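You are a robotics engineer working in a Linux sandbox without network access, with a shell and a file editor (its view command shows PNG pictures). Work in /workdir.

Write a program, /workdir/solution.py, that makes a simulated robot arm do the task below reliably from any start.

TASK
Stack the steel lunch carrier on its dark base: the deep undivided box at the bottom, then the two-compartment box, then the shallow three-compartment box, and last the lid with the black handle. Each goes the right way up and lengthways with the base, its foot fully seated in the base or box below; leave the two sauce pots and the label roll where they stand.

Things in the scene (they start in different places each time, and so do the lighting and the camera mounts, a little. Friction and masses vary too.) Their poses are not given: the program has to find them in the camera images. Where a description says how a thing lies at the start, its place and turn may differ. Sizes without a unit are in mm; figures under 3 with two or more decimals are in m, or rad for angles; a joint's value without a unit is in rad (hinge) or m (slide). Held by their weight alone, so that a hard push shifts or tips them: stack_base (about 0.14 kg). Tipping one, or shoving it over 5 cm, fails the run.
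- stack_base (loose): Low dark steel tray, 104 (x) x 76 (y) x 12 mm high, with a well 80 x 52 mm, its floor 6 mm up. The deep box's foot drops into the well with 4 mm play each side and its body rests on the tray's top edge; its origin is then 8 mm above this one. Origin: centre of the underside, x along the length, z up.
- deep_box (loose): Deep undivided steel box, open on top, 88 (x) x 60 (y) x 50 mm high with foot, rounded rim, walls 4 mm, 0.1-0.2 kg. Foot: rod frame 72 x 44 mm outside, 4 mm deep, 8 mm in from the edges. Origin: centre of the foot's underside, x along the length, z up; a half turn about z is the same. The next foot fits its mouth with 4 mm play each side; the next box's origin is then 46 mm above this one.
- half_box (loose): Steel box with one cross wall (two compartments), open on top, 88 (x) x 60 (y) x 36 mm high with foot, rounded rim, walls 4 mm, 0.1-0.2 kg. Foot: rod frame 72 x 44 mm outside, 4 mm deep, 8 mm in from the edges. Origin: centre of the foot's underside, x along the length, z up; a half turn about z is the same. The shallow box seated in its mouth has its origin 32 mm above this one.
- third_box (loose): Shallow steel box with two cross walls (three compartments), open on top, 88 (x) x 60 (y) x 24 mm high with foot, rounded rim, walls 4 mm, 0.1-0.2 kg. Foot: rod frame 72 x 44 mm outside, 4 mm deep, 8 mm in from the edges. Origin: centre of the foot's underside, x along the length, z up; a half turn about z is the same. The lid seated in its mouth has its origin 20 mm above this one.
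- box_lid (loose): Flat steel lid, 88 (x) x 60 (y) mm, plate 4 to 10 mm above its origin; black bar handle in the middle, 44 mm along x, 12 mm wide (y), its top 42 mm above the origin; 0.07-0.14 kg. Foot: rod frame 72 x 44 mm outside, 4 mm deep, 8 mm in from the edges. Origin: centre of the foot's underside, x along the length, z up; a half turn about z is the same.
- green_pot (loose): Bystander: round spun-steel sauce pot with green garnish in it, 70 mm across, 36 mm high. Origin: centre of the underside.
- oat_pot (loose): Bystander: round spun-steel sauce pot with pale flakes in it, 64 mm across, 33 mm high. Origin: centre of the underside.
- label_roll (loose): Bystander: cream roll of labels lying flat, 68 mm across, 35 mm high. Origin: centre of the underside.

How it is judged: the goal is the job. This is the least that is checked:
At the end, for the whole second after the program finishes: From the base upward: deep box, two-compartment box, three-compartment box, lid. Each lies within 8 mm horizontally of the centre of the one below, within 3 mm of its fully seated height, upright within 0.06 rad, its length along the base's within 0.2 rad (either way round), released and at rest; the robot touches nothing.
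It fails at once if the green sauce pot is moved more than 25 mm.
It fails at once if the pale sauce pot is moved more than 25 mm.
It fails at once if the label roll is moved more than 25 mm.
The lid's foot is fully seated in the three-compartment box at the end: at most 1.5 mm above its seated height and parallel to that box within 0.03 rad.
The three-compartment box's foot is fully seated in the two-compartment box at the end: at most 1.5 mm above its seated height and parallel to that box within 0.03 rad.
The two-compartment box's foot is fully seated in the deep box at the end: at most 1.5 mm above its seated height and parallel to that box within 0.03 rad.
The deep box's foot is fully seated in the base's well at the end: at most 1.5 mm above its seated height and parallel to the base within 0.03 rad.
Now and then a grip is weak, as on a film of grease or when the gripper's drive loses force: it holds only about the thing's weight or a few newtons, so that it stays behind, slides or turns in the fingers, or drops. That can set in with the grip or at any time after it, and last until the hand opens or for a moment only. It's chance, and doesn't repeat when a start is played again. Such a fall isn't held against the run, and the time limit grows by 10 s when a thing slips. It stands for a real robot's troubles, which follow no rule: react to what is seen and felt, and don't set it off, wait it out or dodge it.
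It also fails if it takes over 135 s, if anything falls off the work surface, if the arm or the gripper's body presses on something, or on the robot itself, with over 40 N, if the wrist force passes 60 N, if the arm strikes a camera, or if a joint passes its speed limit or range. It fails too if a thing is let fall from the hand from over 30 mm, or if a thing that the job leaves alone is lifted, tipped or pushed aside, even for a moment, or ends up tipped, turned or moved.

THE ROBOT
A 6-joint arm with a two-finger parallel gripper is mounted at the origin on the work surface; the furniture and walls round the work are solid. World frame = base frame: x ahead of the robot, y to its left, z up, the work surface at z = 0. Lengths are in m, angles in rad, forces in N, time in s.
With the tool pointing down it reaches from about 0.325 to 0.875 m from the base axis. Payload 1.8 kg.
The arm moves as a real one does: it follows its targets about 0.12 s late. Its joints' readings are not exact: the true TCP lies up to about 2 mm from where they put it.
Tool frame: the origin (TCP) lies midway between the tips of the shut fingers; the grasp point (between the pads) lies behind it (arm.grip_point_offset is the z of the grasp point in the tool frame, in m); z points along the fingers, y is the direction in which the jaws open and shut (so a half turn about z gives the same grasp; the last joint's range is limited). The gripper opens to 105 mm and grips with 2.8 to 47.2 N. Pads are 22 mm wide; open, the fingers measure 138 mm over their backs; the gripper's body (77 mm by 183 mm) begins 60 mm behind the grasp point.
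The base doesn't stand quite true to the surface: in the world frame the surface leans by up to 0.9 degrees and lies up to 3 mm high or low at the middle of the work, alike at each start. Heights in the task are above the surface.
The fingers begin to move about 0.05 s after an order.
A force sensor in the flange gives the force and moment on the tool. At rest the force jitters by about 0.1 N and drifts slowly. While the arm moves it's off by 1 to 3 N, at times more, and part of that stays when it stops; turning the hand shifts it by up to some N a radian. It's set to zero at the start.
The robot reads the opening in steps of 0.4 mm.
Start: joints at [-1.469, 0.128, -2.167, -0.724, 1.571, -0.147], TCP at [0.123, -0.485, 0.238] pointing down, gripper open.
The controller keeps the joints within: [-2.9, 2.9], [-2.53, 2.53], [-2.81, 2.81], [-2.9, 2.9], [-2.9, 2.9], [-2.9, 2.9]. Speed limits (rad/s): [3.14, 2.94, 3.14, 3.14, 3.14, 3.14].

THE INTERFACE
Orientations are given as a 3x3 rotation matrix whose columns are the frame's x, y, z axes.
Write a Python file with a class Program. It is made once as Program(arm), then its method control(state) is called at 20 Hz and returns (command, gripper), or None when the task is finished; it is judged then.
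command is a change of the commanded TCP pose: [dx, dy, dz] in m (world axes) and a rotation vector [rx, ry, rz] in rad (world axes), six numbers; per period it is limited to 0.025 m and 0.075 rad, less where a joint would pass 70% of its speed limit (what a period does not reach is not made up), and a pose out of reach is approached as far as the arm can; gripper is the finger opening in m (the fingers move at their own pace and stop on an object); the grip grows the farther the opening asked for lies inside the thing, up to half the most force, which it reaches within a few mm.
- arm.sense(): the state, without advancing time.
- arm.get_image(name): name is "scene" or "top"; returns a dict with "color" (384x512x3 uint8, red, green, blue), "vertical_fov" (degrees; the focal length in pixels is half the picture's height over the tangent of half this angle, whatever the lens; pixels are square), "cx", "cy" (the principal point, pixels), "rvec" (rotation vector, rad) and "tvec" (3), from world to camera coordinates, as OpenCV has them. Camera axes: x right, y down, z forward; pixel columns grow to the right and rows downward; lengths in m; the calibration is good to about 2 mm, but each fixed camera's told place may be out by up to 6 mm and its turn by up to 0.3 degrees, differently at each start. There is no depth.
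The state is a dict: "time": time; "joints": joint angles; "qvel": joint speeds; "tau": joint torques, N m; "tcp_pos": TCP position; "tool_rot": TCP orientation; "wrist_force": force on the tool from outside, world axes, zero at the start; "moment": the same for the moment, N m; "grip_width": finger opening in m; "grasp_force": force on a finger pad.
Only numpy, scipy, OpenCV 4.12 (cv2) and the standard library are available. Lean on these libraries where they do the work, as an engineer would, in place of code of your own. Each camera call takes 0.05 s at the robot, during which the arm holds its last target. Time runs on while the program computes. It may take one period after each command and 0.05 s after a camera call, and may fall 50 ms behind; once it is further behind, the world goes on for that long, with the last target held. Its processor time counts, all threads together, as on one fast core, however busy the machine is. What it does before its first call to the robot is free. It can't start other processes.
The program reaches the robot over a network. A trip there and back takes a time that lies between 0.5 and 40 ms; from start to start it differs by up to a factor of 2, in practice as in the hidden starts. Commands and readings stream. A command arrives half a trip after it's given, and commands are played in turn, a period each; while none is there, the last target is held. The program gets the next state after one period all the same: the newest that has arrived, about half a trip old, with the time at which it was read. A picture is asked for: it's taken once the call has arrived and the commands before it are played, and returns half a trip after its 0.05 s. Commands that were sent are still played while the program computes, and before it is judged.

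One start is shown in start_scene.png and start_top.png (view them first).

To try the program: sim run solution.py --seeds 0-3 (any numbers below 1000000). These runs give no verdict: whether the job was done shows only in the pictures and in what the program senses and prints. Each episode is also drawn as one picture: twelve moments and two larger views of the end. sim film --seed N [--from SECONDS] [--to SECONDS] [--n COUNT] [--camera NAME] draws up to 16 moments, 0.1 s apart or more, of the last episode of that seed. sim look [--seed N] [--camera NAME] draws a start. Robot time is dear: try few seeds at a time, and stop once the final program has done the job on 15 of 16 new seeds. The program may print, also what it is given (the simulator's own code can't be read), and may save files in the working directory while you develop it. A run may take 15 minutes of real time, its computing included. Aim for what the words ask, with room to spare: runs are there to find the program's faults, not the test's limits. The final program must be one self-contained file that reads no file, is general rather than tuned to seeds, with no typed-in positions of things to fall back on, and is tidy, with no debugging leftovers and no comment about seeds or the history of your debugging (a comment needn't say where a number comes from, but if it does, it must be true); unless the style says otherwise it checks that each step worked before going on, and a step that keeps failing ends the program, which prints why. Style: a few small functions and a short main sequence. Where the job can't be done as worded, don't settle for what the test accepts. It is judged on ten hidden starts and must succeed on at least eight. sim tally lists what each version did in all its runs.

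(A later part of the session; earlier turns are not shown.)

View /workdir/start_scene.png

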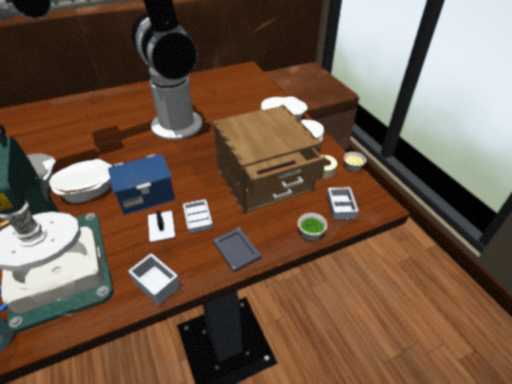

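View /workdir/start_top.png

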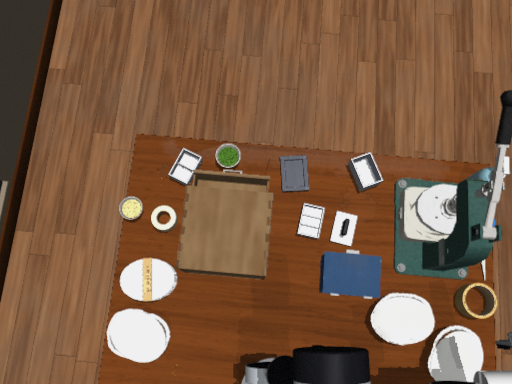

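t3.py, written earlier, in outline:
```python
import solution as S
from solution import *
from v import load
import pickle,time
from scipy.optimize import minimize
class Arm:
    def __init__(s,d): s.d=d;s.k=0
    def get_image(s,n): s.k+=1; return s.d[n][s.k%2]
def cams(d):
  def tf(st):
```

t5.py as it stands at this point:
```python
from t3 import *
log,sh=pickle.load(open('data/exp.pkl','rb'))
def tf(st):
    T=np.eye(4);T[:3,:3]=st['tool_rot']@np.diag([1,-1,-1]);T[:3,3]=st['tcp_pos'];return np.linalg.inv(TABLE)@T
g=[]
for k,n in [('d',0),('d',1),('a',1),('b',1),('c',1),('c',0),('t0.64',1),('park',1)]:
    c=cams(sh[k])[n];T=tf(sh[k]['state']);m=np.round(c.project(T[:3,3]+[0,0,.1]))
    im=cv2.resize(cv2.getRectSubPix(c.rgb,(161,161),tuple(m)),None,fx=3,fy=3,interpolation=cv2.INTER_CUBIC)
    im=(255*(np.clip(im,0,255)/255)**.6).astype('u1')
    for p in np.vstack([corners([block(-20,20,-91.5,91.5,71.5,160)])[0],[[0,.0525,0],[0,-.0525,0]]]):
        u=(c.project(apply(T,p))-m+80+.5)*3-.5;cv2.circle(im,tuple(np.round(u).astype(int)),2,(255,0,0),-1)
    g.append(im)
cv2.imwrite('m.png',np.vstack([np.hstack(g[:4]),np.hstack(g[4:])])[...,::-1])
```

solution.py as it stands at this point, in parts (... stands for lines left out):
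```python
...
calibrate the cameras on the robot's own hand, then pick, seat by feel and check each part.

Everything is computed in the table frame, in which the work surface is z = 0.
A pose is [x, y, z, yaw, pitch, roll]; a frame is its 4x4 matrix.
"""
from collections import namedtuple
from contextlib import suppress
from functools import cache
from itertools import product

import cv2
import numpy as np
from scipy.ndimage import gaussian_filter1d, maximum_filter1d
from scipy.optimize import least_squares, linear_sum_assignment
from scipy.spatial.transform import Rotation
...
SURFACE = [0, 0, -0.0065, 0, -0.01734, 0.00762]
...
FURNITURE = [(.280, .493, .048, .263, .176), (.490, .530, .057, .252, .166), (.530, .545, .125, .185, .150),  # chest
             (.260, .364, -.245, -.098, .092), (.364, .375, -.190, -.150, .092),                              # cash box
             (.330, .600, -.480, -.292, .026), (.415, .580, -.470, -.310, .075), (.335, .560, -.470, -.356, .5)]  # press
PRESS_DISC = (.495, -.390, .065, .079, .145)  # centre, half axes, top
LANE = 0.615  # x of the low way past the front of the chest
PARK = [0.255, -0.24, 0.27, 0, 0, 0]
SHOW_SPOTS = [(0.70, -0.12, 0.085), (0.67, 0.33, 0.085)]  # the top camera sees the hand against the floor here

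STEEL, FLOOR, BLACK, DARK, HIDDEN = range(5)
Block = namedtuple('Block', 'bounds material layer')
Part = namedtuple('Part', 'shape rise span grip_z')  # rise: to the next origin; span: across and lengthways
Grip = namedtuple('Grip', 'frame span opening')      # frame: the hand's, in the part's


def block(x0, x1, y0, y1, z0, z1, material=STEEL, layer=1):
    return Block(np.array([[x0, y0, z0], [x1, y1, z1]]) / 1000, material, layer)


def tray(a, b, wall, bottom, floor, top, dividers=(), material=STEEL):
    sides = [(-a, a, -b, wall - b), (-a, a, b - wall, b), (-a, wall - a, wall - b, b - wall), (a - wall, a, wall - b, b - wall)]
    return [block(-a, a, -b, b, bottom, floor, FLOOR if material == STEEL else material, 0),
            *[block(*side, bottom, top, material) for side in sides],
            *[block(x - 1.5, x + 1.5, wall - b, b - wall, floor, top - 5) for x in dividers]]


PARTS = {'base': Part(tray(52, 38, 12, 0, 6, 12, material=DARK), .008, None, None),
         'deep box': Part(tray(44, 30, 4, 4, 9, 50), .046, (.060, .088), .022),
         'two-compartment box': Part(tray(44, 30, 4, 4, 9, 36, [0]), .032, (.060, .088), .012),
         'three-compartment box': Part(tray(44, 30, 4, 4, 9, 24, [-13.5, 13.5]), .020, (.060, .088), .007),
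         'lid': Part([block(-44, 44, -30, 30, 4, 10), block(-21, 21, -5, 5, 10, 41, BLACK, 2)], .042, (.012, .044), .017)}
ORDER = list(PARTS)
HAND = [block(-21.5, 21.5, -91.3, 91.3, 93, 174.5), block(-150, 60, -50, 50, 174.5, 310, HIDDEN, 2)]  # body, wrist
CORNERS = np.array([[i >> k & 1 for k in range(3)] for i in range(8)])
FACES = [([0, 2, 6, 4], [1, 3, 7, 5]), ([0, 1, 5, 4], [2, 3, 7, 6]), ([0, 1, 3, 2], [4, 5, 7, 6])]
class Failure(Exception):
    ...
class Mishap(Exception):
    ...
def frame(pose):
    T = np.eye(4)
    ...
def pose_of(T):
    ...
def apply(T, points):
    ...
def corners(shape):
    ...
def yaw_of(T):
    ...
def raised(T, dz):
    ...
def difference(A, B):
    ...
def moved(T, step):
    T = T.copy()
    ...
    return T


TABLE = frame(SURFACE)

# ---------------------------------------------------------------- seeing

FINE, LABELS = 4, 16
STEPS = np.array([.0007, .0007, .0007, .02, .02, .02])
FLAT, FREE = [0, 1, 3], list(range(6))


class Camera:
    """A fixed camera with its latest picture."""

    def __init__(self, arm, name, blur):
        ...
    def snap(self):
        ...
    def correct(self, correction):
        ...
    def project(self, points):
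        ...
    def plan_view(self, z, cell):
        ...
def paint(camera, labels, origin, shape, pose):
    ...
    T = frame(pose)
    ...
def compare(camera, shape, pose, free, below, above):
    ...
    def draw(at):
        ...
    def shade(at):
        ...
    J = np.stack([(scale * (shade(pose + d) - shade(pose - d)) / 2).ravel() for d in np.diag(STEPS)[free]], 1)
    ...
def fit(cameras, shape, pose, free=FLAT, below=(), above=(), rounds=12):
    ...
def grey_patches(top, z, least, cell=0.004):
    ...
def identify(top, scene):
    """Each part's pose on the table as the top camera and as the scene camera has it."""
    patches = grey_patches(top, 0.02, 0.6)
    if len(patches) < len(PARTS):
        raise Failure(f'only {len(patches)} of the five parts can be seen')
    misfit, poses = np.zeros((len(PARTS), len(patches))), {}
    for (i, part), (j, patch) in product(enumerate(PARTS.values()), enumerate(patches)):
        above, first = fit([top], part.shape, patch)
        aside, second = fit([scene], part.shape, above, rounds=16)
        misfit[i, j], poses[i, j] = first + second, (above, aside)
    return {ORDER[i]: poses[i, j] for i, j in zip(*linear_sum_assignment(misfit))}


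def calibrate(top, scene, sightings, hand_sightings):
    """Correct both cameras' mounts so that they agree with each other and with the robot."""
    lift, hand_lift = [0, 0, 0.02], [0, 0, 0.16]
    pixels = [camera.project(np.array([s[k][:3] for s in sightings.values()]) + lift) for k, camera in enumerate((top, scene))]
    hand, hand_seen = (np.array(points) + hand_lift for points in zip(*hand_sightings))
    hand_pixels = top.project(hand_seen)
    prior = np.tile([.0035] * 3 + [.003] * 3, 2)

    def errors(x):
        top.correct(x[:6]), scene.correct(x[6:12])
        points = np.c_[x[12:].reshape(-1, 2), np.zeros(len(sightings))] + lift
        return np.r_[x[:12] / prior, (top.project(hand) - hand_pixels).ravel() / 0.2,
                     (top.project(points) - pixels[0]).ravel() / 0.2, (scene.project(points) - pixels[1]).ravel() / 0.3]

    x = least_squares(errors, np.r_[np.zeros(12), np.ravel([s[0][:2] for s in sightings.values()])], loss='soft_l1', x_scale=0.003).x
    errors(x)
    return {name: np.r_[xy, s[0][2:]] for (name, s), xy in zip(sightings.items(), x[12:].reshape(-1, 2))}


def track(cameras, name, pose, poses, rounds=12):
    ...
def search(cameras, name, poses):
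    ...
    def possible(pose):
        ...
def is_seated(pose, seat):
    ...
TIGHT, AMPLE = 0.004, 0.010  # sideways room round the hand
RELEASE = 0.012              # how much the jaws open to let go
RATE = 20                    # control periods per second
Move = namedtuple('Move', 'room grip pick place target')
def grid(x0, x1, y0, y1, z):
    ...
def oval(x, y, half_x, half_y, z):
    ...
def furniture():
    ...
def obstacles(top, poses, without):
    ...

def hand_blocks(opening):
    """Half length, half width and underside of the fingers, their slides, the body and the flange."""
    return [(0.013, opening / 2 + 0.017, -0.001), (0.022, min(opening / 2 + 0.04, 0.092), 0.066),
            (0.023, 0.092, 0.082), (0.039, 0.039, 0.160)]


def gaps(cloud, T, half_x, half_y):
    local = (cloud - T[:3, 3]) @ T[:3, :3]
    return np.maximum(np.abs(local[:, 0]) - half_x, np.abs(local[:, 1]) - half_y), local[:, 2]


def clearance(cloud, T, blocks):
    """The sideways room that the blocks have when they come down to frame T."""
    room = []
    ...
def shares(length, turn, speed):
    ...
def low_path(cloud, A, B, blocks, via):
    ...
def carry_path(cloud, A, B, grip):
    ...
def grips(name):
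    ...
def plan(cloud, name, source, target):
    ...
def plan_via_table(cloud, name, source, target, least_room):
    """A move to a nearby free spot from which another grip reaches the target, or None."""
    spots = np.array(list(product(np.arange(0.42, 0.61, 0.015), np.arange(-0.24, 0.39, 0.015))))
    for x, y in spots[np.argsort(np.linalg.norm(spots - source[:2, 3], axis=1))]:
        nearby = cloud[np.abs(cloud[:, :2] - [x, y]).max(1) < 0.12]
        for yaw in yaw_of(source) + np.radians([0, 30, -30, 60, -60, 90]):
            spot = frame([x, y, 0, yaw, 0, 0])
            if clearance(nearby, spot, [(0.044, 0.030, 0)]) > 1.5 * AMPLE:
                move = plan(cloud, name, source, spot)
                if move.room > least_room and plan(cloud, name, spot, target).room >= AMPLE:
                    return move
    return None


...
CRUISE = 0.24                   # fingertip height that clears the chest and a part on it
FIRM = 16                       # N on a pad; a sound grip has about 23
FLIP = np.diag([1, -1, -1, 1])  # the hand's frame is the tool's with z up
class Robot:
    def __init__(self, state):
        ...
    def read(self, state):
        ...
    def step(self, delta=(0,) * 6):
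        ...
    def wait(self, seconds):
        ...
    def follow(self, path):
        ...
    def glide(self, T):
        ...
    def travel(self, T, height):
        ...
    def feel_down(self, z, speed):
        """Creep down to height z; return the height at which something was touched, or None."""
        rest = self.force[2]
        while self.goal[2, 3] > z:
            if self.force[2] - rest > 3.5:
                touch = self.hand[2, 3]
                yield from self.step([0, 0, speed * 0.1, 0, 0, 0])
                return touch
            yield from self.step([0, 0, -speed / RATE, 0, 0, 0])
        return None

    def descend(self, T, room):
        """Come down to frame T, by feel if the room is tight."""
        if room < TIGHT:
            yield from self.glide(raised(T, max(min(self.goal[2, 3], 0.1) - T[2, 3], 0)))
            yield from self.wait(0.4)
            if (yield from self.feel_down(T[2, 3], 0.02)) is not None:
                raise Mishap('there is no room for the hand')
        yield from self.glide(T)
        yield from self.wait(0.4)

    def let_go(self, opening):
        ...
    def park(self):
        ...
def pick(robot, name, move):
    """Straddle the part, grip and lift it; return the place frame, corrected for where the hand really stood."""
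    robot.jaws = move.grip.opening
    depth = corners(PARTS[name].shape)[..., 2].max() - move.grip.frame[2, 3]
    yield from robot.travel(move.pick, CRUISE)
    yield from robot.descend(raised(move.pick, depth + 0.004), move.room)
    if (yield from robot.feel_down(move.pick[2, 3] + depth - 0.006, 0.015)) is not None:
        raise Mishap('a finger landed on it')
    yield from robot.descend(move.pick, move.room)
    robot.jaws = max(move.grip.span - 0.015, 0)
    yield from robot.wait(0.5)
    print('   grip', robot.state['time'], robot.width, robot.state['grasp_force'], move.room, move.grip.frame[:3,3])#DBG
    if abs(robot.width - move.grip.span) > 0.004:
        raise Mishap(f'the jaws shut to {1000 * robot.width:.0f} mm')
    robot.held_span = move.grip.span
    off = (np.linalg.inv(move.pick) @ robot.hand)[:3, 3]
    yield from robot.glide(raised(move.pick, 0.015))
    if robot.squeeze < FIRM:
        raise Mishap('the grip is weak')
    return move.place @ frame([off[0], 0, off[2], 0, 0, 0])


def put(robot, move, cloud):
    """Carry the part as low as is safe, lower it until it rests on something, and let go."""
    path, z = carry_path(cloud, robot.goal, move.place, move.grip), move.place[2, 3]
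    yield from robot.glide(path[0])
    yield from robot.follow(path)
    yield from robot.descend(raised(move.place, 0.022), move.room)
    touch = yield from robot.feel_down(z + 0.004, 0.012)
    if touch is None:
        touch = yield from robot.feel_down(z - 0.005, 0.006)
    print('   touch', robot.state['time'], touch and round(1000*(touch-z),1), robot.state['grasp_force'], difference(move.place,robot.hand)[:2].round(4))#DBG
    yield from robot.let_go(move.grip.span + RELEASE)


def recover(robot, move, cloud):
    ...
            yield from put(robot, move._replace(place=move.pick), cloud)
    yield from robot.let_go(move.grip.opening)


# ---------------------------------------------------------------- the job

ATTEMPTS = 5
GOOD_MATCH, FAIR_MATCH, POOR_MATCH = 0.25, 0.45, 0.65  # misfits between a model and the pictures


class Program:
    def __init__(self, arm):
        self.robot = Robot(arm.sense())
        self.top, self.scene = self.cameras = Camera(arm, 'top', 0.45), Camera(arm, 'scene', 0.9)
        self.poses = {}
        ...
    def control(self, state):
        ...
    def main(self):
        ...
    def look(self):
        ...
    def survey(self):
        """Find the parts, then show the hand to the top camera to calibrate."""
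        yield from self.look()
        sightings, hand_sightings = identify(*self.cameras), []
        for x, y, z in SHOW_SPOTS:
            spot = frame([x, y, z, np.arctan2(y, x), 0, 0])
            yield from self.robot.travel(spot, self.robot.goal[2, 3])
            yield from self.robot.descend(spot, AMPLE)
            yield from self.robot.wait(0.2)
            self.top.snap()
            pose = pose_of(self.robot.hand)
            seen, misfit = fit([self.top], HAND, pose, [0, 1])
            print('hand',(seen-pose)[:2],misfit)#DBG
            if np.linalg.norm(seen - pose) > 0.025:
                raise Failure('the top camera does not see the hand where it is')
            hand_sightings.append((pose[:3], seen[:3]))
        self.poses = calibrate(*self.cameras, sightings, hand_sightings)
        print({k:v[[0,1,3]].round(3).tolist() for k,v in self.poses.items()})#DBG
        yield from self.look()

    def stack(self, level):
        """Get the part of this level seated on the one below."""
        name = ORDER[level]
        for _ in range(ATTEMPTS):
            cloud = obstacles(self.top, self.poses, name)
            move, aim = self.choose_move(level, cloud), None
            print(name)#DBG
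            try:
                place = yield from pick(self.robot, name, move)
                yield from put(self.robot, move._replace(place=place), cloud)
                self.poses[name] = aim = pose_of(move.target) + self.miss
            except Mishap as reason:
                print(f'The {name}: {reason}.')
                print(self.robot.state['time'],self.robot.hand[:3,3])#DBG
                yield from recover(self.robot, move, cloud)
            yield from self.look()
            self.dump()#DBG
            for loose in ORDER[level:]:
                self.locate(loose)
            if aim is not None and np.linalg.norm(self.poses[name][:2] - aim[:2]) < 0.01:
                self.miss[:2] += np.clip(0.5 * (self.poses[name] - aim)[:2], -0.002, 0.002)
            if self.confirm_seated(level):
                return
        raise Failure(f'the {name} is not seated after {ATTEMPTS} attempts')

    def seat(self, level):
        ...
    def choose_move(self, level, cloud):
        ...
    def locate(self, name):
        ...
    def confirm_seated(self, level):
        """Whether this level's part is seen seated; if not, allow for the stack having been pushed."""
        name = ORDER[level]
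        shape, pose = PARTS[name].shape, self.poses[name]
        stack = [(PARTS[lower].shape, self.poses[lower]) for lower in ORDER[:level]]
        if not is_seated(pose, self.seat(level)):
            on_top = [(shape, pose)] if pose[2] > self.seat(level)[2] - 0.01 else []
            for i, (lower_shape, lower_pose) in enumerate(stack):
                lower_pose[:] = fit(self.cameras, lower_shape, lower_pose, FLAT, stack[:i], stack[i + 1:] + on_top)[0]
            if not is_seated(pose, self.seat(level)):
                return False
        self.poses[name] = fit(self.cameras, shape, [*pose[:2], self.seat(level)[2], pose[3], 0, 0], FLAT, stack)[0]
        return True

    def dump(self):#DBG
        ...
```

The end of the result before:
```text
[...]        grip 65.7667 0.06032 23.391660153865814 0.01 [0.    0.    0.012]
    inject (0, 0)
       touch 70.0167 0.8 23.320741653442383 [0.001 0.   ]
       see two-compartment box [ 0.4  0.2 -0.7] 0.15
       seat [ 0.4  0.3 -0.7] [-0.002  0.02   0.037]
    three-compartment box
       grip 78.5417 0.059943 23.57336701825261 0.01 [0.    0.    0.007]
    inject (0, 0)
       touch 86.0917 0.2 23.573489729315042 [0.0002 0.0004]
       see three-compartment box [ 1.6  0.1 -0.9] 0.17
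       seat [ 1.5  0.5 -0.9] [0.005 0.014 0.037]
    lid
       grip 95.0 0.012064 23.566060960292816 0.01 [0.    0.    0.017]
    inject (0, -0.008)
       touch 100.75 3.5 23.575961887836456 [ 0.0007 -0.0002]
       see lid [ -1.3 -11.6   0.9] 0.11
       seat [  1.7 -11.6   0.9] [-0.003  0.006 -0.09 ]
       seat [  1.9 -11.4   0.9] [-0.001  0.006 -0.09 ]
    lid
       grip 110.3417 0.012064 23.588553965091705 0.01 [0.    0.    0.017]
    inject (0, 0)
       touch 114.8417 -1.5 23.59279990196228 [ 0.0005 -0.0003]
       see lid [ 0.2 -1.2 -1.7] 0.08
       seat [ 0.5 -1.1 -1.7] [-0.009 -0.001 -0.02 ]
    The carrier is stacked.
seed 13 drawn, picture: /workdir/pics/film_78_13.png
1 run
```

```bash
cd /workdir; cp solution.py dev_old.py; python3 - <<'E'
s=''.join(l for l in open('solution.py') if '#DBG' not in l).rstrip()+'\n'
def rep(a,b):
    global s
    assert a in s,a
    s=s.replace(a,b)
rep("FIRM = 16 ","FIRM = 21 ")
rep("from functools","from copy import copy\nfrom functools")
rep('''        sightings, hand_sightings = identify(*self.cameras), []
''','''        sightings, hand_sightings, top = identify(*self.cameras), [], copy(self.top)
''')
rep('''            self.top.snap()
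''','''            top.snap()
''')
rep("seen, misfit = fit([self.top], HAND, pose, [0, 1])","seen, misfit = fit([top], HAND, pose, [0, 1])")
rep("if np.linalg.norm(seen - pose) > 0.025:","if misfit > POOR_MATCH or np.linalg.norm(seen - pose) > 0.025:")
rep('''hand_sightings)
        yield from self.look()
''','''hand_sightings)
''')
rep('''    return {ORDER[i]: poses[i, j] for i, j in zip(*linear_sum_assignment(misfit))}''','''    matches = list(zip(*linear_sum_assignment(misfit)))
    for i, j in matches:
        if misfit[i, j] / 2 > POOR_MATCH:
            raise Failure(f'nothing in the pictures looks like the {ORDER[i]}')
    return {ORDER[i]: poses[i, j] for i, j in matches}''')
rep("GOOD_MATCH, FAIR_MATCH, POOR_MATCH = 0.25, 0.45, 0.65  # misfits between a model and the pictures\n","")
rep("FINE, LABELS = 4, 16\n","FINE, LABELS = 4, 16  # subpixels per pixel; kinds of face\nGOOD_MATCH, FAIR_MATCH, POOR_MATCH = 0.25, 0.45, 0.65  # misfits between a model and the pictures\n")
rep("STEPS = np.array([.0007, .0007, .0007, .02, .02, .02])\nFLAT, FREE = [0, 1, 3], list(range(6))","STEPS = np.array([.0007, .0007, .0007, .02, .02, .02])  # for numerical derivatives\nFLAT, FREE = [0, 1, 3], list(range(6))  # which coordinates of a pose are fitted")
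rep('''    touch = yield from robot.feel_down(z + 0.004, 0.012)
    if touch is None:
        touch = yield from robot.feel_down(z - 0.005, 0.006)
''','''    if not (yield from robot.feel_down(z + 0.004, 0.012)):
        yield from robot.feel_down(z - 0.005, 0.006)
''')
rep("return the height at which something was touched, or None.","return whether something was touched on the way.")
rep('''                touch = self.hand[2, 3]
''','')
rep("                return touch\n","                return True\n")
rep('''0, 0, 0])
        return None
''','''0, 0, 0])
        return False
''')
s=s.replace(")) is not None:\n",")):\n")
rep('''            if self.confirm_seated(level):
''','''            if self.confirm_seated(level):
                off = 1000 * np.linalg.norm((self.poses[name] - self.seat(level))[:2])
                print(f'The {name} is seated, {off:.1f} mm off centre.')
''')
rep('''        raise Failure(f'the {name} is not seated after''','''            print(f'The {name} is not seated yet.')
        raise Failure(f'the {name} is not seated after''')
rep("def block(x0, x1, y0, y1, z0, z1, material=STEEL, layer=1):\n",'def block(x0, x1, y0, y1, z0, z1, material=STEEL, layer=1):\n    """A cuboid given in mm; lower layers are drawn first."""\n')
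rep("dividers=(), material=STEEL):\n",'dividers=(), material=STEEL):\n    """An open box of half length a and half width b, in mm."""\n')
rep("def gaps(cloud, T, half_x, half_y):\n",'def gaps(cloud, T, half_x, half_y):\n    """How far each point lies outside a rectangle in frame T, and how high above it."""\n')
open('solution.py','w').write(s)
E
cat solution.py; cat > t9.py <<'E'
from t3 import *
log,sh=pickle.load(open('data/exp.pkl','rb'))
for k in ('d','t0.64'):
    r=Robot(sh[k]['state']);print(fit([cams(sh[k])[0]],HAND,pose_of(r.hand),[0,1])[1])
out=pickle.load(open('poses.pkl','rb'))
for s in out:
    I=identify(*cams(load(s)));assert all(np.abs(I[n][0]-out[s][n])[:2].max()<.003 for n in I),s
E
OMP_NUM_THREADS=1 python3 t9.py
```

```text
"""Stack the lunch carrier: find the parts by fitting drawn models to both cameras' pictures,
calibrate the cameras on the robot's own hand, then pick, seat by feel and check each part.

Everything is computed in the table frame, in which the work surface is z = 0.
A pose is [x, y, z, yaw, pitch, roll]; a frame is its 4x4 matrix.
"""
from collections import namedtuple
from contextlib import suppress
from copy import copy
from functools import cache
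from itertools import product

import cv2
import numpy as np
from scipy.ndimage import gaussian_filter1d, maximum_filter1d
from scipy.optimize import least_squares, linear_sum_assignment
from scipy.spatial.transform import Rotation

cv2.setNumThreads(1)

# ---------------------------------------------------------------- the cell and the parts

# The surface in the robot's frame, measured by touching it with the fingertips.
SURFACE = [0, 0, -0.0065, 0, -0.01734, 0.00762]
# Keep-out zones round the fixed furniture, measured in the pictures: x0, x1, y0, y1, top.
FURNITURE = [(.280, .493, .048, .263, .176), (.490, .530, .057, .252, .166), (.530, .545, .125, .185, .150),  # chest
             (.260, .364, -.245, -.098, .092), (.364, .375, -.190, -.150, .092),                              # cash box
             (.330, .600, -.480, -.292, .026), (.415, .580, -.470, -.310, .075), (.335, .560, -.470, -.356, .5)]  # press
PRESS_DISC = (.495, -.390, .065, .079, .145)  # centre, half axes, top
LANE = 0.615  # x of the low way past the front of the chest
PARK = [0.255, -0.24, 0.27, 0, 0, 0]
SHOW_SPOTS = [(0.70, -0.12, 0.085), (0.67, 0.33, 0.085)]  # the top camera sees the hand against the floor here

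STEEL, FLOOR, BLACK, DARK, HIDDEN = range(5)
Block = namedtuple('Block', 'bounds material layer')
Part = namedtuple('Part', 'shape rise span grip_z')  # rise: to the next origin; span: across and lengthways
Grip = namedtuple('Grip', 'frame span opening')      # frame: the hand's, in the part's


def block(x0, x1, y0, y1, z0, z1, material=STEEL, layer=1):
    """A cuboid given in mm; lower layers are drawn first."""
    return Block(np.array([[x0, y0, z0], [x1, y1, z1]]) / 1000, material, layer)


def tray(a, b, wall, bottom, floor, top, dividers=(), material=STEEL):
    """An open box of half length a and half width b, in mm."""
    sides = [(-a, a, -b, wall - b), (-a, a, b - wall, b), (-a, wall - a, wall - b, b - wall), (a - wall, a, wall - b, b - wall)]
    return [block(-a, a, -b, b, bottom, floor, FLOOR if material == STEEL else material, 0),
            *[block(*side, bottom, top, material) for side in sides],
            *[block(x - 1.5, x + 1.5, wall - b, b - wall, floor, top - 5) for x in dividers]]


PARTS = {'base': Part(tray(52, 38, 12, 0, 6, 12, material=DARK), .008, None, None),
         'deep box': Part(tray(44, 30, 4, 4, 9, 50), .046, (.060, .088), .022),
         'two-compartment box': Part(tray(44, 30, 4, 4, 9, 36, [0]), .032, (.060, .088), .012),
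         'three-compartment box': Part(tray(44, 30, 4, 4, 9, 24, [-13.5, 13.5]), .020, (.060, .088), .007),
         'lid': Part([block(-44, 44, -30, 30, 4, 10), block(-21, 21, -5, 5, 10, 41, BLACK, 2)], .042, (.012, .044), .017)}
ORDER = list(PARTS)
HAND = [block(-21.5, 21.5, -91.3, 91.3, 93, 174.5), block(-150, 60, -50, 50, 174.5, 310, HIDDEN, 2)]  # body, wrist
CORNERS = np.array([[i >> k & 1 for k in range(3)] for i in range(8)])
FACES = [([0, 2, 6, 4], [1, 3, 7, 5]), ([0, 1, 5, 4], [2, 3, 7, 6]), ([0, 1, 3, 2], [4, 5, 7, 6])]


class Failure(Exception):
    """The job cannot go on."""


class Mishap(Exception):
    """A step went wrong; it is worth looking again and retrying."""


def frame(pose):
    T = np.eye(4)
    T[:3, :3], T[:3, 3] = Rotation.from_euler('ZYX', pose[3:]).as_matrix(), pose[:3]
    return T


def pose_of(T):
    return np.r_[T[:3, 3], Rotation.from_matrix(T[:3, :3]).as_euler('ZYX')]


def apply(T, points):
    return points @ T[:3, :3].T + T[:3, 3]


def corners(shape):
    return np.array([b.bounds for b in shape])[:, CORNERS, [0, 1, 2]]


def yaw_of(T):
    return np.arctan2(T[1, 0], T[0, 0])


def raised(T, dz):
    return frame([0, 0, dz, 0, 0, 0]) @ T


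def difference(A, B):
    """The shift and the rotation vector that lead from frame A to frame B."""
    return np.r_[B[:3, 3] - A[:3, 3], Rotation.from_matrix(B[:3, :3] @ A[:3, :3].T).as_rotvec()]


def moved(T, step):
    T = T.copy()
    T[:3, :3], T[:3, 3] = Rotation.from_rotvec(step[3:]).as_matrix() @ T[:3, :3], T[:3, 3] + step[:3]
    return T


TABLE = frame(SURFACE)

# ---------------------------------------------------------------- seeing

FINE, LABELS = 4, 16  # subpixels per pixel; kinds of face
GOOD_MATCH, FAIR_MATCH, POOR_MATCH = 0.25, 0.45, 0.65  # misfits between a model and the pictures
STEPS = np.array([.0007, .0007, .0007, .02, .02, .02])  # for numerical derivatives
FLAT, FREE = [0, 1, 3], list(range(6))  # which coordinates of a pose are fitted


class Camera:
    """A fixed camera with its latest picture."""

    def __init__(self, arm, name, blur):
        self.arm, self.name, self.blur = arm, name, blur
        self.correction = np.zeros(6)

    def snap(self):
        shots = [self.arm.get_image(self.name) for _ in range(2)]
        self.rgb = np.mean([s['color'] for s in shots], 0, dtype=np.float32)
        red, blue = self.rgb[..., 0], self.rgb[..., 2]
        self.features = np.dstack([blue - 0.28 * red, 0.7 * (red - blue)])  # greyness and brownness
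        shot, told = shots[0], np.eye(4)
        told[:3, :3], told[:3, 3] = Rotation.from_rotvec(shot['rvec']).as_matrix(), shot['tvec']
        self.told = np.linalg.inv(told @ TABLE)
        self.focal = len(self.rgb) / 2 / np.tan(np.radians(shot['vertical_fov']) / 2)
        self.centre = np.array([shot['cx'], shot['cy']])
        self.correct(self.correction)

    def correct(self, correction):
        mount = moved(self.told, correction)
        self.correction, self.eye, self.inverse = correction, mount[:3, 3], np.linalg.inv(mount)

    def project(self, points):
        p = apply(self.inverse, points)
        return self.focal * p[..., :2] / p[..., 2:] + self.centre

    def plan_view(self, z, cell):
        """Grid points over the work area at height z, and the colours seen there."""
        x, y = np.meshgrid(np.arange(0.28, 0.74, cell), np.arange(-0.42, 0.52, cell), indexing='ij')
        points = np.dstack([x, y, np.full_like(x, z)])
        return points, cv2.remap(self.rgb, self.project(points).astype(np.float32), None, cv2.INTER_LINEAR)


def paint(camera, labels, origin, shape, pose):
    """Draw a shape's visible faces, far to near, labelled by material and direction."""
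    T = frame(pose)
    eye = (camera.eye - T[:3, 3]) @ T[:3, :3]
    bounds = np.array([b.bounds for b in shape])
    gaps = np.abs(eye - np.clip(eye, bounds[:, 0], bounds[:, 1]))
    uv = (camera.project(apply(T, corners(shape))) - origin + 0.5) * FINE - 0.5
    uv = np.round(uv * 16).astype(np.int32)
    for i in np.lexsort((-gaps[:, 0], -gaps[:, 1], [b.layer for b in shape])):
        for axis in np.flatnonzero(gaps[i]):
            face = FACES[axis][int(eye[axis] > bounds[i, 1, axis])]
            cv2.fillConvexPoly(labels, uv[i, face], int(1 + 3 * shape[i].material + axis), shift=4)


def compare(camera, shape, pose, free, below, above):
    """Compare the drawn shape with the picture: weighted Jacobian, weighted error and misfit."""
    uv = camera.project(apply(frame(pose), corners(shape))).reshape(-1, 2).astype(int)
    limit = np.array(camera.rgb.shape[1::-1])
    origin = np.clip(uv.min(0) - 5, 0, limit - 8)
    width, height = np.clip(uv.max(0) + 6, origin + 8, limit) - origin
    cells = LABELS * np.arange(width * height).reshape(height, width).repeat(FINE, 0).repeat(FINE, 1)
    backdrop, alone = np.zeros((2, *cells.shape), np.uint8)
    for other in below:
        paint(camera, backdrop, origin, *other)

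    def draw(at):
        labels = backdrop.copy()
        for other in ((shape, at), *above):
            paint(camera, labels, origin, *other)
        return labels

    def shade(at):
        fine = cv2.LUT(cv2.merge([draw(at)] * 2), palette)
        return cv2.GaussianBlur(cv2.resize(fine, (width, height), interpolation=cv2.INTER_AREA), (0, 0), camera.blur)[near]

    cover = np.bincount((cells + draw(pose)).ravel(), minlength=width * height * LABELS).reshape(height, width, LABELS)
    cover = cv2.GaussianBlur(cover / FINE ** 2, (0, 0), camera.blur)
    paint(camera, alone, origin, shape, pose)
    inside = alone[FINE // 2::FINE, FINE // 2::FINE] > 0
    near = (cv2.dilate(inside.astype(np.uint8), np.ones((7, 7))) > 0) & (cover[..., 1 + 3 * HIDDEN:].sum(2) < 0.01)
    if not (inside & near).any():
        return np.zeros((1, len(free))), np.zeros(1), np.inf
    A, seen = cover[near], camera.features[origin[1]:origin[1] + height, origin[0]:origin[0] + width][near]
    spread = 0.6 * np.linalg.norm(seen.std(0)) + 1
    weight = np.ones(len(A))
    for _ in range(3):  # the faces' colours are unknown: solve for them, discounting shadows and clutter
        colours = np.linalg.solve((A.T * weight) @ A + 0.01 * np.eye(LABELS), (A.T * weight) @ seen)
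        error = seen - A @ colours
        weight = 1 / (1 + (error ** 2).sum(1) / spread ** 2)
    palette = np.zeros((256, 1, 2), np.float32)
    palette[:LABELS, 0] = colours
    scale = np.sqrt(weight)[:, None] / spread
    J = np.stack([(scale * (shade(pose + d) - shade(pose - d)) / 2).ravel() for d in np.diag(STEPS)[free]], 1)
    brown = (seen[:, 1] > seen[:, 0] + 5)[inside[near]].mean()
    return J, (scale * error).ravel(), brown - np.log(weight).mean()


def fit(cameras, shape, pose, free=FLAT, below=(), above=(), rounds=12):
    """Refine the free coordinates of a pose until the shape matches the pictures."""
    pose = np.array(pose, float)
    for _ in range(rounds):
        J, error, misfit = zip(*[compare(c, shape, pose, free, below, above) for c in cameras])
        step = np.linalg.lstsq(np.vstack(J), np.concatenate(error), rcond=1e-3)[0]
        pose[free] += np.clip(1.3 * step, -4, 4) * STEPS[free]
        if np.abs(step).max() < 0.1:
            break
    return pose, np.mean(misfit)


def grey_patches(top, z, least, cell=0.004):
    """Rough poses of the grey rectangles of about a part's size, taken to lie at height z."""
    points, rgb = top.plan_view(z, cell)
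    grey = np.clip((0.38 - np.ptp(rgb, axis=2) / (rgb.max(2) + 10)) / 0.14, 0, 1)
    u, v = np.mgrid[-22:23, -22:23] * cell
    templates, scores = list(product([(.045, .032), (.052, .038)], np.radians(np.arange(-90, 90, 7.5)))), []
    for (a, b), yaw in templates:
        d = np.maximum(np.abs(u * np.cos(yaw) + v * np.sin(yaw)) - a, np.abs(v * np.cos(yaw) - u * np.sin(yaw)) - b)
        inside, ring = (d < -0.002) & (d > -0.016), (d > 0.002) & (d < 0.012)
        scores.append(cv2.filter2D(grey, -1, inside / inside.sum() - ring / ring.sum()))
    best, which = np.max(scores, 0), np.argmax(scores, 0)
    peaks = np.argwhere((best == cv2.dilate(best, np.ones((21, 21)))) & (best > least))
    return [np.array([*points[i, j, :2], z - 0.02, templates[which[i, j]][1], 0, 0]) for i, j in peaks]


def identify(top, scene):
    """Each part's pose on the table as the top camera and as the scene camera has it."""
    patches = grey_patches(top, 0.02, 0.6)
    if len(patches) < len(PARTS):
        raise Failure(f'only {len(patches)} of the five parts can be seen')
    misfit, poses = np.zeros((len(PARTS), len(patches))), {}
    for (i, part), (j, patch) in product(enumerate(PARTS.values()), enumerate(patches)):
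        above, first = fit([top], part.shape, patch)
        aside, second = fit([scene], part.shape, above, rounds=16)
        misfit[i, j], poses[i, j] = first + second, (above, aside)
    matches = list(zip(*linear_sum_assignment(misfit)))
    for i, j in matches:
        if misfit[i, j] / 2 > POOR_MATCH:
            raise Failure(f'nothing in the pictures looks like the {ORDER[i]}')
    return {ORDER[i]: poses[i, j] for i, j in matches}


def calibrate(top, scene, sightings, hand_sightings):
    """Correct both cameras' mounts so that they agree with each other and with the robot."""
    lift, hand_lift = [0, 0, 0.02], [0, 0, 0.16]
    pixels = [camera.project(np.array([s[k][:3] for s in sightings.values()]) + lift) for k, camera in enumerate((top, scene))]
    hand, hand_seen = (np.array(points) + hand_lift for points in zip(*hand_sightings))
    hand_pixels = top.project(hand_seen)
    prior = np.tile([.0035] * 3 + [.003] * 3, 2)

    def errors(x):
        top.correct(x[:6]), scene.correct(x[6:12])
        points = np.c_[x[12:].reshape(-1, 2), np.zeros(len(sightings))] + lift
        return np.r_[x[:12] / prior, (top.project(hand) - hand_pixels).ravel() / 0.2,
                     (top.project(points) - pixels[0]).ravel() / 0.2, (scene.project(points) - pixels[1]).ravel() / 0.3]

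    x = least_squares(errors, np.r_[np.zeros(12), np.ravel([s[0][:2] for s in sightings.values()])], loss='soft_l1', x_scale=0.003).x
    errors(x)
    return {name: np.r_[xy, s[0][2:]] for (name, s), xy in zip(sightings.items(), x[12:].reshape(-1, 2))}


def track(cameras, name, pose, poses, rounds=12):
    """Fit a part in all six coordinates, in front of any others that it may be resting on."""
    under = [(PARTS[other].shape, at) for other, at in sorted(poses.items(), key=lambda item: item[1][2])
             if other != name and at[2] < pose[2] - 0.004 and np.linalg.norm(at[:2] - pose[:2]) < 0.06]
    return fit(cameras, PARTS[name].shape, pose, FREE, under, rounds=rounds)


def search(cameras, name, poses):
    """Look everywhere, at any height, for a part that is not where it was expected."""
    top, found = cameras[0], []

    def possible(pose):
        apart = all(np.linalg.norm(pose[:2] - at[:2]) > 0.04 or pose[2] > at[2] + 0.006 for other, at in poses.items() if other != name)
        return apart and clearance(furniture(), frame(pose), [(0.03, 0.02, 0.015)]) > 0

    for patch in grey_patches(top, 0.02, 0.35) + [poses[name]]:
        ray = patch[:3] + [0, 0, 0.02] - top.eye
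        for z in (0, 0.02, 0.04, 0.06, 0.085, 0.11, 0.172):
            start = np.r_[(top.eye + ray * (z + 0.02 - top.eye[2]) / ray[2])[:2], z, patch[3], 0, 0]
            if possible(start):
                found.append(track(cameras, name, start, poses, rounds=5))
    found = [track(cameras, name, pose, poses, rounds=25) for pose, _ in sorted(found, key=lambda item: item[1])[:5]]
    return min((item for item in found if possible(item[0])), key=lambda item: item[1], default=(None, np.inf))


def is_seated(pose, seat):
    """Whether the foot lies within the mouth below, down in it and level."""
    offset = np.linalg.inv(frame(seat)) @ frame(pose)
    foot = apply(offset, np.array([[x, y, 0] for x in (-.036, .036) for y in (-.022, .022)]))
    return (np.abs(foot[:, :2]) < [.0405, .0265]).all() and abs(offset[2, 3]) < 0.0025 and offset[2, 2] > np.cos(0.1)


# ---------------------------------------------------------------- planning
< truncated lines 306-371 >
...iod from above A to above B, keeping the blocks just clear of everything."""
    points, turn = np.array([A[:2, 3], *via, B[:2, 3]]), difference(A, B) * [0, 0, 0, 1, 1, 1]
    along = np.r_[0, np.cumsum(np.linalg.norm(np.diff(points, axis=0), axis=1))]
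    done = np.pad(shares(along[-1], np.linalg.norm(turn), 0.22), 4, 'edge')
    xy = gaussian_filter1d(np.stack([np.interp(done * along[-1], along, c) for c in points.T], 1), 1.5, axis=0, mode='nearest')
    path, low = [moved(A, np.r_[p - A[:2, 3], 0, share * turn[3:]]) for p, share in zip(xy, done)], cloud[cloud[:, 2] < 0.3]
    need = np.zeros(len(path))
    for (i, T), (half_x, half_y, underside) in product(enumerate(path), blocks):
        under = gaps(low, frame([*T[:3, 3], yaw_of(T), 0, 0]), half_x, half_y)[0] < 0.012
        need[i] = max(need[i], low[under, 2].max(initial=0) + 0.02 - underside)
    index = np.arange(len(path))
    ramps = (maximum_filter1d(need, 7) - 0.006 * np.abs(index[:, None] - index)).max(1)
    return [raised(T, z - T[2, 3]) for T, z in zip(path, gaussian_filter1d(ramps, 2, mode='nearest'))]


def carry_path(cloud, A, B, grip):
    """The straight way or the way past the front of the chest, whichever keeps the load lower."""
    load = np.abs(apply(np.linalg.inv(grip.frame), corners(PARTS['deep box'].shape))[..., :2]).max((0, 1))
    blocks = [(*load, -grip.frame[2, 3]), *hand_blocks(grip.span)]
    paths = [low_path(cloud, A, B, blocks, via) for via in ([], [(LANE, A[1, 3]), (LANE, B[1, 3])])]
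    return min(paths, key=lambda path: sum(T[2, 3] ** 2 for T in path))


def grips(name):
    """The ways to hold a part, each with a small cost (in m of clearance) for being less secure."""
    part = PARTS[name]
    for lengthways, slide, higher in product((0, 1), np.linspace(-0.024, 0.024, 9), (0, 0.006)):
        span, side = part.span[lengthways], part.span[1 - lengthways]
        if abs(slide) < max(side / 2 - 0.009, 0.001):
            place = [0, slide] if lengthways else [slide, 0]
            yield (Grip(frame([*place, part.grip_z + higher, lengthways * np.pi / 2, 0, 0]), span, span + 0.016),
                   0.002 * lengthways + 0.25 * abs(slide) + 0.2 * higher)


def plan(cloud, name, source, target):
    """The best way to move a part from one frame to another with a single grip."""
    half_turn, options = frame([0, 0, 0, np.pi, 0, 0]), []
    for grip, cost in grips(name):
        pick = source @ grip.frame
        pick_room = clearance(cloud, pick, hand_blocks(grip.opening))
        for place in (target @ grip.frame, target @ half_turn @ grip.frame):
            room = min(pick_room, clearance(cloud, place, hand_blocks(grip.span + RELEASE)), AMPLE)
            for A, B in ((pick, place), (pick @ half_turn, place @ half_turn)):
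                wrist = max(abs(yaw_of(T) - np.arctan2(T[1, 3], T[0, 3])) for T in (A, B))
                turn = abs(yaw_of(B) - yaw_of(A))
                if wrist < 2.6 and turn < 2.9 and max(abs(yaw_of(A)), abs(yaw_of(B))) < 2.6:
                    options.append((room - cost - 0.0005 * (turn + 0.3 * wrist), room, grip, A, B, target))
    return Move(*max(options, key=lambda option: option[0])[1:])


def plan_via_table(cloud, name, source, target, least_room):
    """A move to a nearby free spot from which another grip reaches the target, or None."""
    spots = np.array(list(product(np.arange(0.42, 0.61, 0.015), np.arange(-0.24, 0.39, 0.015))))
    for x, y in spots[np.argsort(np.linalg.norm(spots - source[:2, 3], axis=1))]:
        nearby = cloud[np.abs(cloud[:, :2] - [x, y]).max(1) < 0.12]
        for yaw in yaw_of(source) + np.radians([0, 30, -30, 60, -60, 90]):
            spot = frame([x, y, 0, yaw, 0, 0])
            if clearance(nearby, spot, [(0.044, 0.030, 0)]) > 1.5 * AMPLE:
                move = plan(cloud, name, source, spot)
                if move.room > least_room and plan(cloud, name, spot, target).room >= AMPLE:
                    return move
    return None


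# ---------------------------------------------------------------- moving
# The motions are generators that yield one command per control period.

CRUISE = 0.24                   # fingertip height that clears the chest and a part on it
FIRM = 21                       # N on a pad; a sound grip has about 23
FLIP = np.diag([1, -1, -1, 1])  # the hand's frame is the tool's with z up


class Robot:
    def __init__(self, state):
        self.read(state)
        self.goal, self.jaws, self.held_span = self.hand, 0.105, None

    def read(self, state):
        tool = np.eye(4)
        tool[:3, :3], tool[:3, 3] = state['tool_rot'], state['tcp_pos']
        self.hand = np.linalg.inv(TABLE) @ tool @ FLIP
        self.force, self.width, self.squeeze = np.array(state['wrist_force']), state['grip_width'], state['grasp_force']

    def step(self, delta=(0,) * 6):
        """One period: advance the goal by delta, and check that what is held is still there."""
        if self.held_span and self.width < self.held_span - 0.005:
            self.held_span = None
            raise Mishap('it slipped out of the fingers')
        self.goal = moved(self.goal, np.asarray(delta, float))
        yield (np.reshape(delta, (2, 3)) @ TABLE[:3, :3].T).ravel()

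    def wait(self, seconds):
        for _ in range(round(seconds * RATE)):
            yield from self.step()

    def follow(self, path):
        """Pass through one frame per period; stop on a bump, unless rising away from it."""
        force = self.force
        for T in path:
            step = difference(self.goal, T)
            if np.linalg.norm(self.force - force) > 18 and step[2] < 0.9 * np.linalg.norm(step[:3]):
                raise Mishap('the hand bumped into something')
            yield from self.step(step)

    def glide(self, T):
        """Move smoothly along a straight line."""
        step = difference(self.goal, T)
        done = shares(np.linalg.norm(step[:3]), np.linalg.norm(step[3:]), 0.28)
        yield from self.follow([moved(self.goal, share * step) for share in done[1:]])

    def travel(self, T, height):
        """Rise to the height and move across to above frame T."""
        if self.goal[2, 3] < height:
            yield from self.glide(raised(self.goal, height - self.goal[2, 3]))
        yield from self.glide(raised(T, max(height - T[2, 3], 0)))

    def feel_down(self, z, speed):
        """Creep down to height z; return whether something was touched on the way."""
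        rest = self.force[2]
        while self.goal[2, 3] > z:
            if self.force[2] - rest > 3.5:
                yield from self.step([0, 0, speed * 0.1, 0, 0, 0])
                return True
            yield from self.step([0, 0, -speed / RATE, 0, 0, 0])
        return False

    def descend(self, T, room):
        """Come down to frame T, by feel if the room is tight."""
        if room < TIGHT:
            yield from self.glide(raised(T, max(min(self.goal[2, 3], 0.1) - T[2, 3], 0)))
            yield from self.wait(0.4)
            if (yield from self.feel_down(T[2, 3], 0.02)):
                raise Mishap('there is no room for the hand')
        yield from self.glide(T)
        yield from self.wait(0.4)

    def let_go(self, opening):
        self.jaws, self.held_span = opening, None
        yield from self.wait(0.4)

    def park(self):
        yield from self.travel(frame(PARK), CRUISE)
        yield from self.wait(0.2)


def pick(robot, name, move):
    """Straddle the part, grip and lift it; return the place frame, corrected for where the hand really stood."""
    robot.jaws = move.grip.opening
    depth = corners(PARTS[name].shape)[..., 2].max() - move.grip.frame[2, 3]
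    yield from robot.travel(move.pick, CRUISE)
    yield from robot.descend(raised(move.pick, depth + 0.004), move.room)
    if (yield from robot.feel_down(move.pick[2, 3] + depth - 0.006, 0.015)):
        raise Mishap('a finger landed on it')
    yield from robot.descend(move.pick, move.room)
    robot.jaws = max(move.grip.span - 0.015, 0)
    yield from robot.wait(0.5)
    if abs(robot.width - move.grip.span) > 0.004:
        raise Mishap(f'the jaws shut to {1000 * robot.width:.0f} mm')
    robot.held_span = move.grip.span
    off = (np.linalg.inv(move.pick) @ robot.hand)[:3, 3]
    yield from robot.glide(raised(move.pick, 0.015))
    if robot.squeeze < FIRM:
        raise Mishap('the grip is weak')
    return move.place @ frame([off[0], 0, off[2], 0, 0, 0])


def put(robot, move, cloud):
    """Carry the part as low as is safe, lower it until it rests on something, and let go."""
    path, z = carry_path(cloud, robot.goal, move.place, move.grip), move.place[2, 3]
    yield from robot.glide(path[0])
    yield from robot.follow(path)
    yield from robot.descend(raised(move.place, 0.022), move.room)
    if not (yield from robot.feel_down(z + 0.004, 0.012)):
        yield from robot.feel_down(z - 0.005, 0.006)
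    yield from robot.let_go(move.grip.span + RELEASE)


def recover(robot, move, cloud):
    """After a mishap, put back whatever is still held, and open the hand."""
    if robot.held_span:
        with suppress(Mishap):
            yield from put(robot, move._replace(place=move.pick), cloud)
    yield from robot.let_go(move.grip.opening)


# ---------------------------------------------------------------- the job

ATTEMPTS = 5


class Program:
    def __init__(self, arm):
        self.robot = Robot(arm.sense())
        self.top, self.scene = self.cameras = Camera(arm, 'top', 0.45), Camera(arm, 'scene', 0.9)
        self.poses = {}
        self.miss = np.zeros(6)  # how far from the aim the cameras see parts land
        self.job = self.main()

    def control(self, state):
        self.robot.read(state)
        try:
            return next(self.job), self.robot.jaws
        except (Failure, Mishap) as reason:
            print(f'Stopped: {reason}.')
        except StopIteration:
            print('The carrier is stacked.')
        return None

    def main(self):
        yield from self.survey()
        for level in range(1, len(ORDER)):
            yield from self.stack(level)

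    def look(self):
        yield from self.robot.park()
        for camera in self.cameras:
            camera.snap()

    def survey(self):
        """Find the parts, then show the hand to the top camera to calibrate."""
        yield from self.look()
        sightings, hand_sightings, top = identify(*self.cameras), [], copy(self.top)
        for x, y, z in SHOW_SPOTS:
            spot = frame([x, y, z, np.arctan2(y, x), 0, 0])
            yield from self.robot.travel(spot, self.robot.goal[2, 3])
            yield from self.robot.descend(spot, AMPLE)
            yield from self.robot.wait(0.2)
            top.snap()
            pose = pose_of(self.robot.hand)
            seen, misfit = fit([top], HAND, pose, [0, 1])
            if misfit > POOR_MATCH or np.linalg.norm(seen - pose) > 0.025:
                raise Failure('the top camera does not see the hand where it is')
            hand_sightings.append((pose[:3], seen[:3]))
        self.poses = calibrate(*self.cameras, sightings, hand_sightings)

    def stack(self, level):
        """Get the part of this level seated on the one below."""
        name = ORDER[level]
        for _ in range(ATTEMPTS):
            cloud = obstacles(self.top, self.poses, name)
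            move, aim = self.choose_move(level, cloud), None
            try:
                place = yield from pick(self.robot, name, move)
                yield from put(self.robot, move._replace(place=place), cloud)
                self.poses[name] = aim = pose_of(move.target) + self.miss
            except Mishap as reason:
                print(f'The {name}: {reason}.')
                yield from recover(self.robot, move, cloud)
            yield from self.look()
            for loose in ORDER[level:]:
                self.locate(loose)
            if aim is not None and np.linalg.norm(self.poses[name][:2] - aim[:2]) < 0.01:
                self.miss[:2] += np.clip(0.5 * (self.poses[name] - aim)[:2], -0.002, 0.002)
            if self.confirm_seated(level):
                off = 1000 * np.linalg.norm((self.poses[name] - self.seat(level))[:2])
                print(f'The {name} is seated, {off:.1f} mm off centre.')
                return
            print(f'The {name} is not seated yet.')
        raise Failure(f'the {name} is not seated after {ATTEMPTS} attempts')

    def seat(self, level):
        """The pose of this level's part when it is fully seated."""
        lower = ORDER[level - 1]
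        return self.poses[lower] + [0, 0, PARTS[lower].rise, 0, 0, 0]

    def choose_move(self, level, cloud):
        """Straight to the stack if one grip fits both ends, else to a spot where it can be regripped."""
        name = ORDER[level]
        source, target = frame(self.poses[name] - self.miss), frame(self.seat(level) - self.miss)
        if source[2, 2] < np.cos(0.6):
            raise Failure(f'the {name} has tipped over')
        move = plan(cloud, name, source, target)
        if move.room < TIGHT and move.room + 0.002 < plan(cloud, name, source, source).room:
            move = plan_via_table(cloud, name, source, target, min(move.room + 0.002, TIGHT)) or move
        if move.room < -TIGHT:
            raise Failure(f'there is no room to grip and place the {name}')
        return move

    def locate(self, name):
        """Update a loose part's pose from the pictures."""
        pose, misfit = track(self.cameras, name, self.poses[name], self.poses)
        as_expected = np.linalg.norm(pose[:3] - self.poses[name][:3]) < 0.008
        if misfit > (POOR_MATCH if as_expected else GOOD_MATCH):
            pose, misfit = min((pose, misfit), search(self.cameras, name, self.poses), key=lambda item: item[1])
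            if misfit > FAIR_MATCH:
                raise Failure(f'the {name} cannot be found the right way up')
        if abs(pose[2]) < 0.003 and np.hypot(*pose[4:]) < 0.1:
            pose = fit(self.cameras, PARTS[name].shape, pose * [1, 1, 0, 1, 0, 0])[0]
        self.poses[name] = pose

    def confirm_seated(self, level):
        """Whether this level's part is seen seated; if not, allow for the stack having been pushed."""
        name = ORDER[level]
        shape, pose = PARTS[name].shape, self.poses[name]
        stack = [(PARTS[lower].shape, self.poses[lower]) for lower in ORDER[:level]]
        if not is_seated(pose, self.seat(level)):
            on_top = [(shape, pose)] if pose[2] > self.seat(level)[2] - 0.01 else []
            for i, (lower_shape, lower_pose) in enumerate(stack):
                lower_pose[:] = fit(self.cameras, lower_shape, lower_pose, FLAT, stack[:i], stack[i + 1:] + on_top)[0]
            if not is_seated(pose, self.seat(level)):
                return False
        self.poses[name] = fit(self.cameras, shape, [*pose[:2], self.seat(level)[2], pose[3], 0, 0], FLAT, stack)[0]
        return True
0.22290618438147855
0.27746858716538236
```

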